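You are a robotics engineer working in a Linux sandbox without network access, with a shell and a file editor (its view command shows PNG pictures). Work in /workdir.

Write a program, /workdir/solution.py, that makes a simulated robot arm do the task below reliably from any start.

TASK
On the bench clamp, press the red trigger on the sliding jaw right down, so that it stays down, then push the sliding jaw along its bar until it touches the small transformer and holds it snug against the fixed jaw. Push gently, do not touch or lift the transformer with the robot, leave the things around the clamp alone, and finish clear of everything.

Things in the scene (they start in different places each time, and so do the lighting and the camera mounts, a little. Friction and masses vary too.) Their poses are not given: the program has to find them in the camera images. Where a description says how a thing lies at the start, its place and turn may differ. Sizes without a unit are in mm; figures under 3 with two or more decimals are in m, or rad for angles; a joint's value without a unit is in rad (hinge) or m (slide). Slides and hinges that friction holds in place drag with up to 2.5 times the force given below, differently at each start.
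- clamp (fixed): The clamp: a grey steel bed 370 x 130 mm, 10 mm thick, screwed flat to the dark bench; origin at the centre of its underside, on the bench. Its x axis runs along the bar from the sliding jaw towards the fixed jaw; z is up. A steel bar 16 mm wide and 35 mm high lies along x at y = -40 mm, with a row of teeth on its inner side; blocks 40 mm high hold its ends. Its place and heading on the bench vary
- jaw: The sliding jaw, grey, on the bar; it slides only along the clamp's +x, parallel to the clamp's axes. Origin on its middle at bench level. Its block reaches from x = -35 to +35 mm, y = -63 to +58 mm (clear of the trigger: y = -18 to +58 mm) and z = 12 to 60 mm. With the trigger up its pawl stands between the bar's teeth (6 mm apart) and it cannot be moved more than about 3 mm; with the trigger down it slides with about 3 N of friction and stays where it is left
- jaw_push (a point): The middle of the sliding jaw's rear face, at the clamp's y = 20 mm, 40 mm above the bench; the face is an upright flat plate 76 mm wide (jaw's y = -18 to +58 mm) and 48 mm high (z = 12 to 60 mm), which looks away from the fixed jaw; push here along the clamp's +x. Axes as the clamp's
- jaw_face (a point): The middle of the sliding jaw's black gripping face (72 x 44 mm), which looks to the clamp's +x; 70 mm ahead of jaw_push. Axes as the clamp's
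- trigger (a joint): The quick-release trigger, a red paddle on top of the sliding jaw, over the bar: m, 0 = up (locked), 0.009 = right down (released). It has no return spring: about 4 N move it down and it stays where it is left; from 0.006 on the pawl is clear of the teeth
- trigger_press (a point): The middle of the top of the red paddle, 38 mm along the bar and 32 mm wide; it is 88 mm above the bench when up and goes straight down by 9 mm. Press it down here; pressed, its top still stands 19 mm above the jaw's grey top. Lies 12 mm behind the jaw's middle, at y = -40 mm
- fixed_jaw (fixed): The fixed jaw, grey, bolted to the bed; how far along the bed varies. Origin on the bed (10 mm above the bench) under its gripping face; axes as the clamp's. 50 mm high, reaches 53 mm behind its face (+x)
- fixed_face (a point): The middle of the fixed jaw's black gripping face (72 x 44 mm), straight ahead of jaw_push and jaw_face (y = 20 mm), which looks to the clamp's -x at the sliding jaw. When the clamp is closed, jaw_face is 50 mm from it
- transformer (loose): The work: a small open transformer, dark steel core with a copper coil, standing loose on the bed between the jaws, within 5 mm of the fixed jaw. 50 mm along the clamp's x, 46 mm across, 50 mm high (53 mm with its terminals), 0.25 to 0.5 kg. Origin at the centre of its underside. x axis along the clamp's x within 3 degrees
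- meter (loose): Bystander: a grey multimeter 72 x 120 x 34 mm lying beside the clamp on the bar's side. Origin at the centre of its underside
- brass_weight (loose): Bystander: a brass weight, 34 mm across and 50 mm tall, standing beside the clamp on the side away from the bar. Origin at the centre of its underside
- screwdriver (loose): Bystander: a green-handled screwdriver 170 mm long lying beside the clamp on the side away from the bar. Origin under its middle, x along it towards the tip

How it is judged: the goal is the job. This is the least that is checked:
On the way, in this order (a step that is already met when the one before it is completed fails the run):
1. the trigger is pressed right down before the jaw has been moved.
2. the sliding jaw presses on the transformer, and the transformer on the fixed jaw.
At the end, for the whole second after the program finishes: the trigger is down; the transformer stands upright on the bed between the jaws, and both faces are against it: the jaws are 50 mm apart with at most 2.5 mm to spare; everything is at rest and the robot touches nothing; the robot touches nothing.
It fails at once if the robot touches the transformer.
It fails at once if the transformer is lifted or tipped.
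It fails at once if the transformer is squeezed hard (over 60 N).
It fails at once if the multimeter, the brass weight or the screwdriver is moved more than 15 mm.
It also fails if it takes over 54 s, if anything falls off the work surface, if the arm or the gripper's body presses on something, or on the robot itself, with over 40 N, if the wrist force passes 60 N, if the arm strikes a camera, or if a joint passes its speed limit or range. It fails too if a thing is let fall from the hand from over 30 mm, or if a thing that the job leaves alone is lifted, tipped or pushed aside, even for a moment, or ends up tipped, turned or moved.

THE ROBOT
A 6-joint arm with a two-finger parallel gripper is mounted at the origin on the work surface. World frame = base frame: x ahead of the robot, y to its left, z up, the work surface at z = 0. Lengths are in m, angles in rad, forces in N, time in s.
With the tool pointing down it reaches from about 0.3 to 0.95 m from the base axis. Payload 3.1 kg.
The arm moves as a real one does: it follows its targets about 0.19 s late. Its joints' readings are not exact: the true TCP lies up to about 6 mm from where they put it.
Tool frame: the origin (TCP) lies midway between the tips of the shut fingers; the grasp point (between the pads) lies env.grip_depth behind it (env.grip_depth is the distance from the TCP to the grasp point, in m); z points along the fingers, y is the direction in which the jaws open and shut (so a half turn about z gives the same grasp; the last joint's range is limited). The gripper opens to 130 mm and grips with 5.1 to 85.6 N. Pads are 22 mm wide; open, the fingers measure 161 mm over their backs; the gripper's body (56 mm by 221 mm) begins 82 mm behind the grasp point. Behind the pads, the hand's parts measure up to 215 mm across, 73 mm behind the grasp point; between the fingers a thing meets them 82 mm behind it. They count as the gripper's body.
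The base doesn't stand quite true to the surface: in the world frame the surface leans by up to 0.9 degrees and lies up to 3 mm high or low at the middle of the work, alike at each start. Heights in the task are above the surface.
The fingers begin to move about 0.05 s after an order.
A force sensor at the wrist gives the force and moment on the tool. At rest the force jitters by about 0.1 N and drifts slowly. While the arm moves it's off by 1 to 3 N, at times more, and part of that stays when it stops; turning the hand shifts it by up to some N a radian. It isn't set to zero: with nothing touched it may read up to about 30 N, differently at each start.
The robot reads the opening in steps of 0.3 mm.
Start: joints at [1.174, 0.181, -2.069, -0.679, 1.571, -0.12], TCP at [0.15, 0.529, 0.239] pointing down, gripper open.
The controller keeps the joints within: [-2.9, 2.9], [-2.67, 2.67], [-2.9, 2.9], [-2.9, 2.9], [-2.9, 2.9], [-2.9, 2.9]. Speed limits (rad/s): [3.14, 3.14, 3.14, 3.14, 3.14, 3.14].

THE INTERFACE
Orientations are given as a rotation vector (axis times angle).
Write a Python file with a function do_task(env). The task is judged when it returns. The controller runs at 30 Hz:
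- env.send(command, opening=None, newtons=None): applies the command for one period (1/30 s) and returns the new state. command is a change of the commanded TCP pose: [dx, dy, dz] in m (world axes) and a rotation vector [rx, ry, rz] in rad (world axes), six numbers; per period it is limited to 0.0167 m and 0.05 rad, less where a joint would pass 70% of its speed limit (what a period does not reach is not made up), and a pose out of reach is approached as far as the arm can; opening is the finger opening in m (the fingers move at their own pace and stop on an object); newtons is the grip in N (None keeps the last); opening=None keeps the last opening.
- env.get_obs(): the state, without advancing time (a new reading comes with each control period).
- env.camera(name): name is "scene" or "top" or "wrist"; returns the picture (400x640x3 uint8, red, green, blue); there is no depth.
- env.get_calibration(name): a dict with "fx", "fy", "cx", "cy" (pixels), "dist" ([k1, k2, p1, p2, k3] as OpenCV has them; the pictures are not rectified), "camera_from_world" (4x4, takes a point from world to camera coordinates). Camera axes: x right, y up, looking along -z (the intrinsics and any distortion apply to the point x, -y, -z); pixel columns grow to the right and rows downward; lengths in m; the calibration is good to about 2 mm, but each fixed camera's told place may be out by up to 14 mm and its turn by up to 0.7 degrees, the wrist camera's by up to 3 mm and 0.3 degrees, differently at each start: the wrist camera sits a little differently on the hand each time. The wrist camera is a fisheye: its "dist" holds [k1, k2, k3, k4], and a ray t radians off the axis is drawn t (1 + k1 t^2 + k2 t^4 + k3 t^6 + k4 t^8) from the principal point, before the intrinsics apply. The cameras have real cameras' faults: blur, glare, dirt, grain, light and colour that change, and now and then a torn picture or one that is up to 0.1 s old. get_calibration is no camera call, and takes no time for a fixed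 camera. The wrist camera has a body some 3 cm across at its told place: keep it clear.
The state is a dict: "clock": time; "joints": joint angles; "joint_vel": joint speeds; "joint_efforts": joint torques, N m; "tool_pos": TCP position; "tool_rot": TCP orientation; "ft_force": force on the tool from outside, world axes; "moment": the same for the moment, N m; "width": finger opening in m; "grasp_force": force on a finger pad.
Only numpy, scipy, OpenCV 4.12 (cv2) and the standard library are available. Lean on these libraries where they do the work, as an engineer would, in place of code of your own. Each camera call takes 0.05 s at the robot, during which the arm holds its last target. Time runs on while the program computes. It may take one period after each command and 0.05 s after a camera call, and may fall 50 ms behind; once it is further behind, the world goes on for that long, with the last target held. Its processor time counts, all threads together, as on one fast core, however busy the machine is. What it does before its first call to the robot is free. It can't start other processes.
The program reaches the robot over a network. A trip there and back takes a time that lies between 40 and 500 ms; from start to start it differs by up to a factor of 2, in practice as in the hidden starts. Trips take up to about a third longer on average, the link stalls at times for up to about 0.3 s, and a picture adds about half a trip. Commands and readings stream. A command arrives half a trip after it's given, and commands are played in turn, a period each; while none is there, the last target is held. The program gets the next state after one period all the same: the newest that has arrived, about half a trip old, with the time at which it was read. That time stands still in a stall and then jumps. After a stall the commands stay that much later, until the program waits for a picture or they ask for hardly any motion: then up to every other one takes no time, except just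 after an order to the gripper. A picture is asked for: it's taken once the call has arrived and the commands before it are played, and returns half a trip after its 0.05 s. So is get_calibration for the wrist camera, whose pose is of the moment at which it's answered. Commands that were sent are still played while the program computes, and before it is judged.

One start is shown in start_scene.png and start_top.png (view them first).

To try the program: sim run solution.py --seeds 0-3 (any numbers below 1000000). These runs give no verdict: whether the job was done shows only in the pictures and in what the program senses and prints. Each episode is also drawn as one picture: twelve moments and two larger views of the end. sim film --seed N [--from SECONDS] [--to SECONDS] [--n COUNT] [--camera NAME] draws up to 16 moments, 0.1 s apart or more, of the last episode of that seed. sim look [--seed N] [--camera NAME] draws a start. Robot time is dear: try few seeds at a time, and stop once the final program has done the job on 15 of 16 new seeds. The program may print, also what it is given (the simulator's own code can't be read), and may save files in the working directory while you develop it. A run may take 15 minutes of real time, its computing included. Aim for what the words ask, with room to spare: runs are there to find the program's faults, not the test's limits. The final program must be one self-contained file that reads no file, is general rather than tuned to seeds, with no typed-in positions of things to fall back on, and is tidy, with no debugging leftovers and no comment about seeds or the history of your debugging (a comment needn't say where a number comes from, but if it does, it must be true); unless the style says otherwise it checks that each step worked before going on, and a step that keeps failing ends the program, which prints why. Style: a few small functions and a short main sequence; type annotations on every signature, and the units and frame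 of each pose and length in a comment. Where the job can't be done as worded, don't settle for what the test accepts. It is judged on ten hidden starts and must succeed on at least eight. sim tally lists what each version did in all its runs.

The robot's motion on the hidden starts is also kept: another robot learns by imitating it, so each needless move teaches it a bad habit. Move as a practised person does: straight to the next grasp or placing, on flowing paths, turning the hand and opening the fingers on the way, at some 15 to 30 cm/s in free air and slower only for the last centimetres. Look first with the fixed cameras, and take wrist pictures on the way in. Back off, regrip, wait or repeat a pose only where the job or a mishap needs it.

View /workdir/start_scene.png

View /workdir/start_top.png

```bash
cd /workdir; ls -la; sim --help; python3 --version; nproc
```

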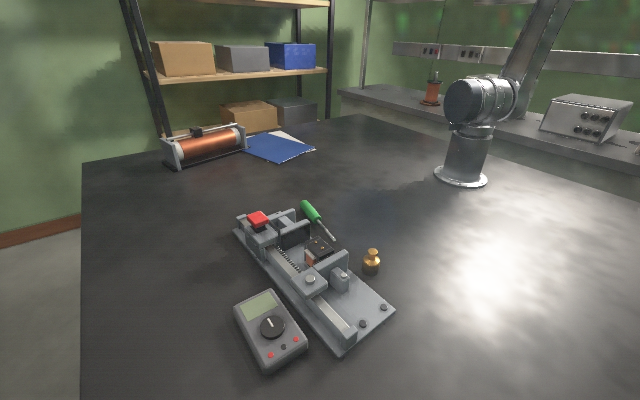

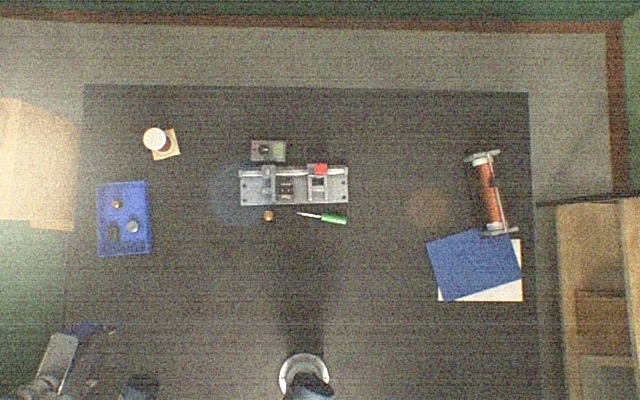

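```text
total 872
drwxr-xr-x  3 agent agent   4096 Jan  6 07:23 .
drwxr-xr-x 23 root  root    4096 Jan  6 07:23 ..
drwxr-xr-x  2 agent agent   4096 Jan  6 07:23 pics
-rw-r--r--  1 agent agent 351364 Jan  1  1970 start_scene.png
-rw-r--r--  1 agent agent 524791 Jan  1  1970 start_top.png
usage: sim [-h] {run,look,film,tally} ...

positional arguments:
  {run,look,film,tally}

options:
  -h, --help            show this help message and exit
Python 3.13.15
4
```

```bash
cd /workdir; for c in run look film tally; do sim $c --help; done; ls pics; python3 -c "import cv2,scipy,numpy;print(cv2.__version__,scipy.__version__,numpy.__version__)"; pip list 2>/dev/null
```

```text
usage: sim run [-h] [--seeds SEEDS] [--film] program

positional arguments:
  program

options:
  -h, --help     show this help message and exit
  --seeds SEEDS
  --film
usage: sim look [-h] [--seed SEED] [--camera CAMERA]

options:
  -h, --help       show this help message and exit
  --seed SEED
  --camera CAMERA
usage: sim film [-h] [--seed SEED] [--from START] [--to STOP] [--n N]
                [--camera CAMERA]

options:
  -h, --help       show this help message and exit
  --seed SEED
  --from START
  --to STOP
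  --n N
  --camera CAMERA
usage: sim tally [-h] [program]

positional arguments:
  program

options:
  -h, --help  show this help message and exit
4.12.0 1.16.1 2.3.5
```

```bash
cd /workdir; mkdir -p dev data; cat > dev/grab.py <<'E'
import numpy as np, cv2, pickle, time, os
def do_task(env):
    o=env.get_obs(); print(o, env.grip_depth)
    d={}
    for n in ["top","scene","wrist"]:
        d[n]=[env.camera(n) for _ in range(3 if n!="wrist" else 1)]
        d[n+"_cal"]=env.get_calibration(n)
        print(n,d[n+"_cal"], env.get_obs()["clock"])
    d["obs"]=o
    pickle.dump(d,open("/workdir/data/g_%d.pkl"%(time.time()*1000%1e9),"wb"))
E
sim run dev/grab.py --seeds 0-1; ls data pics; for s in 2 3 4 5; do sim look --seed $s; done
```

```text
seed 0: ran (2.13 s)
  peaks (forces smoothed over 0.04 s; joint_speed as a share of its limit): {'wrist_N': 0.02, 'joint_speed': 0.0}
  printed:
    {'clock': 0.0, 'joints': array([ 1.17241206,  0.1808062 , -2.06937933, -0.67678517,  1.57069304,
           -0.12009396]), 'joint_vel': array([ 8.89958101e-04, -5.66377765e-04, -1.47045879e-03, -1.13867839e-03,
           -9.90834414e-04, -6.87200012e-05]), 'joint_efforts': array([ 1.45652337e-01, -2.58852910e+01,  1.87329853e+01, -4.52839521e+00,
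            2.67691200e-01,  2.10574468e-02]), 'tool_pos': array([0.15083821, 0.52824178, 0.23798766]), 'tool_rot': array([ 2.50696039,  1.89102242, -0.00345413]), 'ft_force': array([  5.51355127,  10.5461484 , -17.66155121]), 'moment': array([ 0.26847278, -0.33234251, -0.11387162]), 'grasp_force': 0.0, 'width': 0.13049999999999998} 0.0115
    top {'fx': 355.4888888888889, 'fy': 355.4888888888889, 'cx': 319.5, 'cy': 199.5, 'dist': array([-0.05,  0.06,  0.  ,  0.  ,  0.  ]), 'camera_from_world': array([[-0.01305909, -0.99982575,  0.01333878, -0.0301495 ],
           [ 0.99659497, -0.01192845,  0.08158539, -0.58391555],
           [-0.08141207,  0.0143588 ,  0.99657709, -1.17537072],
           [ 0.        ,  0.        ,  0.        ,  1.        ]])} 0.325
    scene {'fx': 276.8148148148148, 'fy': 276.8148148148148, 'cx': 319.5, 'cy': 199.5, 'dist': array([ 0.001 , -0.0002,  0.    ,  0.    ,  0.    ]), 'camera_from_world': array([[-0.83189191,  0.55491696,  0.00479726,  0.47853838],
           [-0.33020869, -0.50193601,  0.7993888 ,  0.11279588],
           [ 0.44600232,  0.66342098,  0.60079491, -0.87916713],
           [ 0.        ,  0.        ,  0.        ,  1.        ]])} 0.6583
    wrist {'fx': 419.3, 'fy': 419.0, 'cx': 319.5, 'cy': 199.5, 'dist': array([-0.012,  0.   ,  0.   ,  0.   ]), 'camera_from_world': array([[ 0.96165466, -0.2742604 ,  0.00124386, -0.0077249 ],
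           [ 0.26320993,  0.92161421, -0.28521532, -0.48916631],
           [ 0.07707691,  0.27460604,  0.95846266, -0.5791937 ],
           [ 0.        ,  0.        ,  0.        ,  1.        ]])} 0.8167
seed 1: ran (2.13 s)
  peaks (forces smoothed over 0.04 s; joint_speed as a share of its limit): {'wrist_N': 0.02, 'joint_speed': 0.0}
  printed:
    {'clock': 0.0, 'joints': array([ 1.17241733,  0.18081104, -2.06938668, -0.67679042,  1.57069453,
           -0.12008001]), 'joint_vel': array([-0.00030145,  0.00027348, -0.00121635, -0.00049334,  0.00232447,
            0.00143456]), 'joint_efforts': array([  0.15705326, -25.95423239,  18.75900621,  -4.52058753,
             0.32578779,   0.0489866 ]), 'tool_pos': array([0.15083426, 0.52824074, 0.23798263]), 'tool_rot': array([ 2.50696682,  1.8910102 , -0.0034647 ]), 'ft_force': array([  1.55643452, -10.09023998,  -4.55524894]), 'moment': array([-0.10798741,  0.03787411, -0.1098139 ]), 'grasp_force': 0.0, 'width': 0.13049999999999998} 0.0115
    top {'fx': 355.4888888888889, 'fy': 355.4888888888889, 'cx': 319.5, 'cy': 199.5, 'dist': array([-0.05,  0.06,  0.  ,  0.  ,  0.  ]), 'camera_from_world': array([[-0.01984187, -0.99979486,  0.0040663 , -0.00238663],
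           [ 0.99557424, -0.0193841 ,  0.09195751, -0.56995871],
           [-0.09185982,  0.00587291,  0.99575463, -1.1864662 ],
           [ 0.        ,  0.        ,  0.        ,  1.        ]])} 0.3167
    scene {'fx': 276.8148148148148, 'fy': 276.8148148148148, 'cx': 319.5, 'cy': 199.5, 'dist': array([ 0.001 , -0.0002,  0.    ,  0.    ,  0.    ]), 'camera_from_world': array([[-0.80862437,  0.58832065, -0.0023334 ,  0.46649607],
           [-0.34570776, -0.47194551,  0.81102009,  0.13940825],
           [ 0.47603863,  0.65661728,  0.58501365, -0.85796873],
           [ 0.        ,  0.        ,  0.        ,  1.        ]])} 0.6583
    wrist {'fx': 419.3, 'fy': 419.0, 'cx': 319.5, 'cy': 199.5, 'dist': array([-0.012,  0.   ,  0.   ,  0.   ]), 'camera_from_world': array([[ 0.96165466, -0.2742604 ,  0.00124386, -0.00772445],
           [ 0.26320993,  0.92161421, -0.28521532, -0.48916693],
           [ 0.07707691,  0.27460604,  0.95846266, -0.57919147],
           [ 0.        ,  0.        ,  0.        ,  1.        ]])} 0.8167
2 run
data:
g_220273215.pkl
g_220273796.pkl

pics:
picture: /workdir/pics/look_1.png
picture: /workdir/pics/look_2.png
picture: /workdir/pics/look_3.png
picture: /workdir/pics/look_4.png
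```

```bash
cd /workdir; for s in 2 3 4 5 6 7 8 9 10 11 12 13; do sim look --seed $s --camera top; done; python3 -c "
import cv2,glob
for f in sorted(glob.glob('pics/*')): print(f,cv2.imread(f).shape)"
```

View /workdir/pics/look_1.png

```text
picture: /workdir/pics/look_5.png
picture: /workdir/pics/look_6.png
picture: /workdir/pics/look_7.png
picture: /workdir/pics/look_8.png
picture: /workdir/pics/look_9.png
picture: /workdir/pics/look_10.png
picture: /workdir/pics/look_11.png
picture: /workdir/pics/look_12.png
picture: /workdir/pics/look_13.png
picture: /workdir/pics/look_14.png
picture: /workdir/pics/look_15.png
picture: /workdir/pics/look_16.png
pics/look_1.png (400, 640, 3)
pics/look_10.png (400, 640, 3)
pics/look_11.png (400, 640, 3)
pics/look_12.png (400, 640, 3)
pics/look_13.png (400, 640, 3)
pics/look_14.png (400, 640, 3)
pics/look_15.png (400, 640, 3)
pics/look_16.png (400, 640, 3)
pics/look_2.png (400, 640, 3)
pics/look_3.png (400, 640, 3)
pics/look_4.png (400, 640, 3)
pics/look_5.png (400, 640, 3)
pics/look_6.png (400, 640, 3)
pics/look_7.png (400, 640, 3)
pics/look_8.png (400, 640, 3)
pics/look_9.png (400, 640, 3)
```

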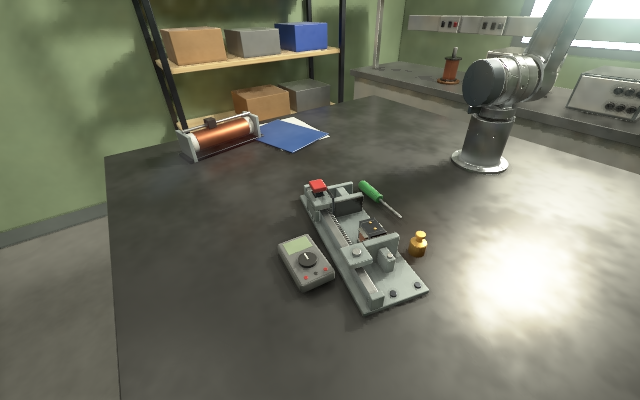

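```bash
cd /workdir; python3 -c "
import cv2,numpy as np
ims=[cv2.imread(f'pics/look_{i}.png') for i in range(5,17)]
m=np.vstack([np.hstack(ims[i*3:i*3+3]) for i in range(4)])
cv2.imwrite('data/m.png',m)
import pickle,glob
r=[]
for f in sorted(glob.glob('data/g_*')):
    d=pickle.load(open(f,'rb')); r.append(np.hstack([d[n][0][...,::-1] for n in ['top','scene','wrist']]))
cv2.imwrite('data/m2.png',np.vstack(r))
"
```

View /workdir/data/m.png

View /workdir/data/m2.png

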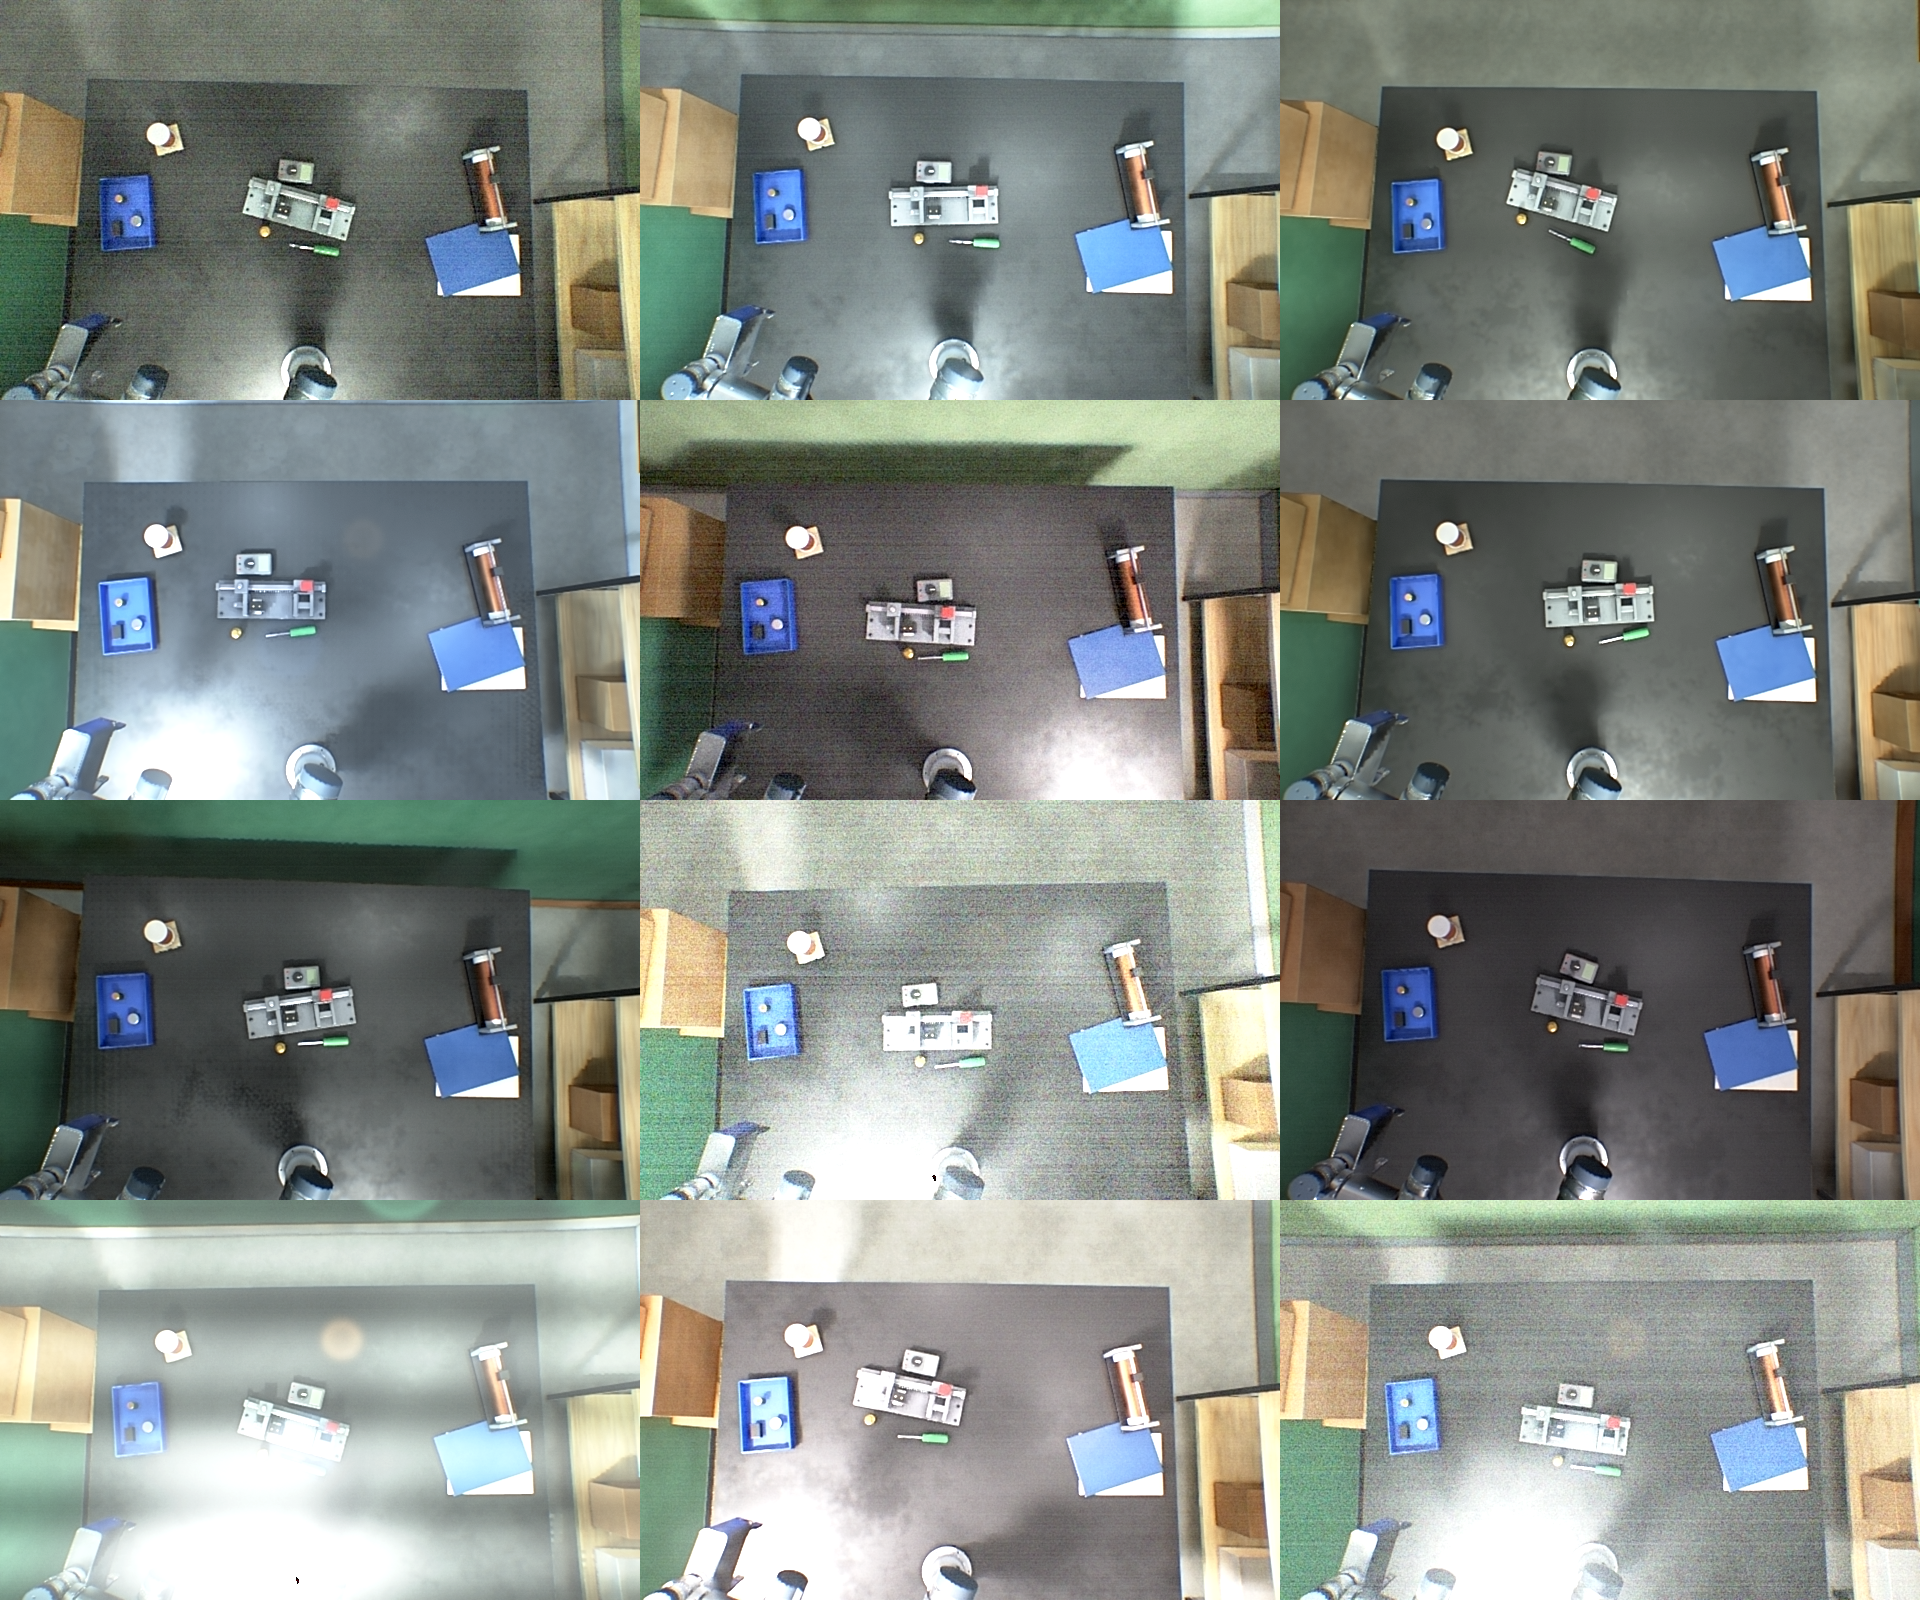

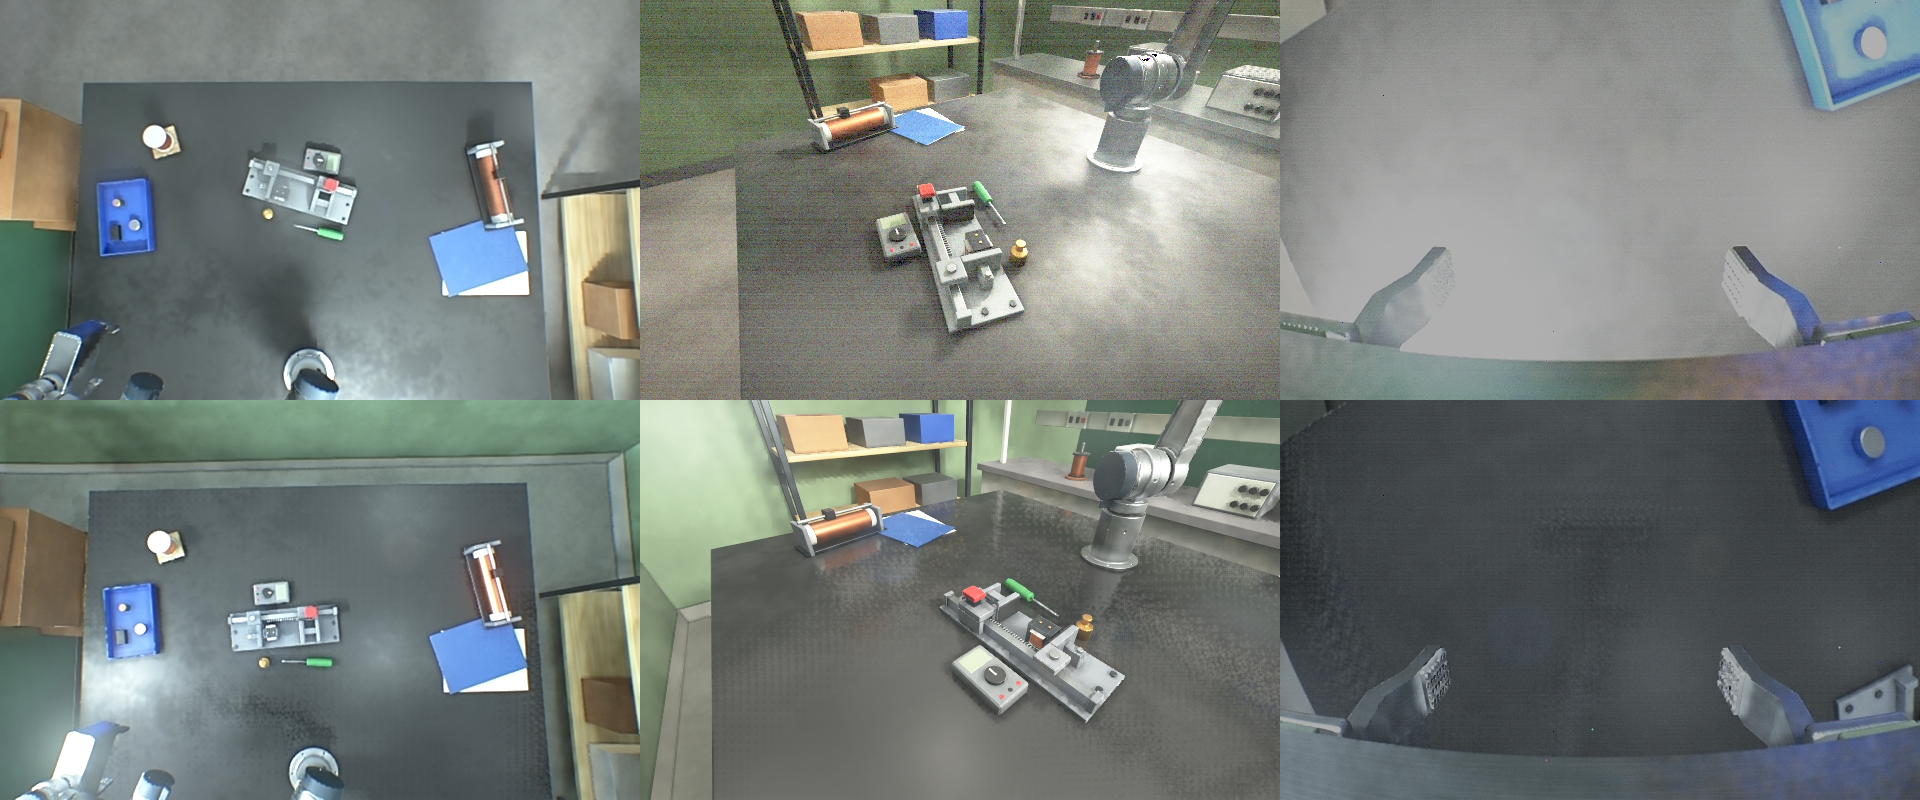

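```bash
cd /workdir; cat > dev/vis0.py <<'E'
import numpy as np, cv2
from scipy import ndimage
def project(cal, P):
    T=cal["camera_from_world"]; P=np.asarray(P,float); sh=P.shape[:-1]
    c=(P.reshape(-1,3)@T[:3,:3].T+T[:3,3])*[1,-1,-1]
    z=np.maximum(c[:,2],1e-3); x=c[:,0]/z; y=c[:,1]/z; r2=x*x+y*y; d=cal["dist"]
    if len(d)==4:
        r=np.sqrt(r2)+1e-12; t=np.arctan(r); s=t*(1+d[0]*t*t)/r
    else: s=1+d[0]*r2+d[1]*r2*r2
    return np.stack([cal["fx"]*x*s+cal["cx"],cal["fy"]*y*s+cal["cy"]],-1).reshape(*sh,2)
def rect(img,cal,xs,ys,z,yaw=0,o=(0,0)):
    X,Y=np.meshgrid(xs,ys,indexing="ij"); c,s=np.cos(yaw),np.sin(yaw)
    uv=project(cal,np.stack([o[0]+c*X-s*Y,o[1]+s*X+c*Y,np.full_like(X,z)],-1)).astype(np.float32)
    return cv2.remap(img,uv[...,0],uv[...,1],cv2.INTER_LINEAR)
def trig(img,cal):
    xs=np.arange(.3,.95,.003); ys=np.arange(-.4,.4,.003)
    r=rect(img,cal,xs,ys,.088).astype(np.float32)
    red=r[...,0]-np.maximum(r[...,1],r[...,2])-abs(r[...,1]-r[...,2])
    red=np.maximum(cv2.blur(red,(3,3)),0)
    s=cv2.blur(red,(11,11))-cv2.blur(red,(25,25))
    i,j=np.unravel_index(s.argmax(),s.shape)
    return np.array([xs[i],ys[j]]),s.max()
def heading(img,cal,t):
    g=cv2.GaussianBlur(cv2.cvtColor(img,cv2.COLOR_RGB2GRAY).astype(np.float32),(0,0),1)
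    best=[]
    for yaw in np.radians(np.arange(0,360,1.)):
        r=rect(g,cal,np.arange(-.15,.35,.004),np.array([-.031,-.019,.099,.111]),.01,yaw,t)
        best.append(np.clip(r[20:100,1]-r[20:100,0],-20,20).mean()+np.clip(r[20:100,2]-r[20:100,3],-20,20).mean())
    return np.array(best)
if __name__=="__main__":
    import pickle,glob
    for f in sorted(glob.glob('data/g_*')):
        d=pickle.load(open(f,'rb'))
        for n in ["top","scene"]:
            t,s=trig(d[n][0],d[n+"_cal"]); h=heading(d[n][0],d[n+"_cal"],t); print(n,t,s,h.argmax(),h.max())
E
python3 dev/vis0.py
```

```text
top [ 0.627 -0.07 ] 64.39663 72 39.919426
scene [ 0.609 -0.082] 71.93454 74 23.791462
top [0.525 0.017] 62.658607 95 39.827866
scene [0.552 0.014] 77.63891 95 22.718891
```

```bash
cd /workdir; (cat dev/vis0.py | sed '/^if __name__/,$d'; cat <<'E'
import pickle,time
from scipy.spatial.transform import Rotation as R
def down(yaw): return R.from_euler("z",yaw)*R.from_euler("x",np.pi)
def do_task(env):
    log=[];views=[]
    o=env.get_obs(); st={"p":o["tool_pos"].copy(),"r":R.from_rotvec(o["tool_rot"])}
    def step(p,r,**k):
        o=env.send(np.r_[p-st["p"],(r*st["r"].inv()).as_rotvec()],**k); st["p"]=p.copy(); st["r"]=r
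        log.append((p.copy(),o,tag[0])); return o
    tag=["move"]
    def move(p,yaw,T,hold=12,**k):
        p=np.array(p);p0=st["p"].copy(); r0=st["r"]; dr=(down(yaw)*r0.inv()).as_rotvec(); n=int(T*30)
        for i in range(1,n+1):
            u=i/n; s=u**3*(10-15*u+6*u*u); step(p0+(p-p0)*s,R.from_rotvec(dr*s)*r0,**k); k={}
        for i in range(hold): step(p,st["r"])
    def pic(n):
        v=(env.camera(n),env.get_calibration(n)); views.append((n,)+v+(env.get_obs(),)); return v
    a=pic("top"); b=pic("scene")
    t1,_=trig(*a); t2,_=trig(*b); yaw=np.radians((heading(*a,t1)+heading(*b,t2)).argmax()); t=(t1+t2)/2
    ex=np.array([np.cos(yaw),np.sin(yaw),0]); ey=np.array([-ex[1],ex[0],0]); ez=np.array([0,0,1.]); T=np.r_[t,0]
    move(T+.08*ex+.04*ey+.22*ez,yaw-np.pi/2,3.5,opening=0.0,newtons=40); pic("wrist")
    move(T+.08*ex+.06*ey+.22*ez,yaw,2); pic("wrist")
    move(T+.04*ex+.06*ey+.2*ez,yaw,.7); v=pic("wrist")
    tw,_=trig(*v); print(t1,t2,tw,np.degrees(yaw)); T=np.r_[tw,0]
    move(T+.11*ez,yaw,1.2); pic("wrist"); pic("scene")
    def guarded(d,v,fmax,dist):
        f0=np.mean([l[1]["ft_force"] for l in log[-5:]],0)
        for i in range(int(dist/v*30)):
            o=step(st["p"]+d*v/30,st["r"])
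            if -(o["ft_force"]-f0)@d>fmax: break
        for i in range(20): o=step(st["p"],st["r"])
        print("stop",o["tool_pos"],st["p"],o["ft_force"]-f0)
    tag[0]="press"; guarded(-ez,.012,17,.045); pic("scene")
    tag[0]="move"; move(T+.11*ez,yaw,.6,0)
    B=T-.05*ex+.06*ey
    move(B+.11*ez,yaw,.8,0); move(B+.04*ez,yaw,.8); pic("wrist"); pic("scene")
    tag[0]="push"; guarded(ex,.015,20,.15); pic("wrist"); pic("scene")
    tag[0]="move"; move(st["p"]-.015*ex,yaw,.5,0); move(st["p"]+.12*ez,yaw,1); pic("wrist")
    pickle.dump((log,views),open("/workdir/data/e_%d.pkl"%(time.time()*1000%1e9),"wb"))
E
) > dev/explore.py; sim run dev/explore.py --seeds 1 --film; ls pics data
```

```text
seed 1: ran (27.27 s, 0.05 s of it while the program computed)
  peaks (forces smoothed over 0.04 s; joint_speed as a share of its limit): {'wrist_N': 52.63, 'joint_speed': 0.47}
  printed:
    [0.525 0.017] [0.552 0.014] [0.531 0.002] 95.0
    stop [0.53108525 0.00273662 0.07460834] [0.531  0.002  0.0704] [-28.29945445   0.68083144  44.30005014]
    stop [0.46787896 0.02939453 0.04080539] [0.46769851 0.03711654 0.04      ] [  7.70141218 -27.02706324  -8.76776844]
seed 1 drawn, picture: /workdir/pics/film_3_1.png
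1 run
data:
e_220450403.pkl
g_220273215.pkl
g_220273796.pkl
m.png
m2.png

pics:
film_3_1.png
look_1.png
look_10.png
look_11.png
look_12.png
look_13.png
look_14.png
look_15.png
look_16.png
look_2.png
look_3.png
look_4.png
look_5.png
look_6.png
look_7.png
look_8.png
look_9.png
```

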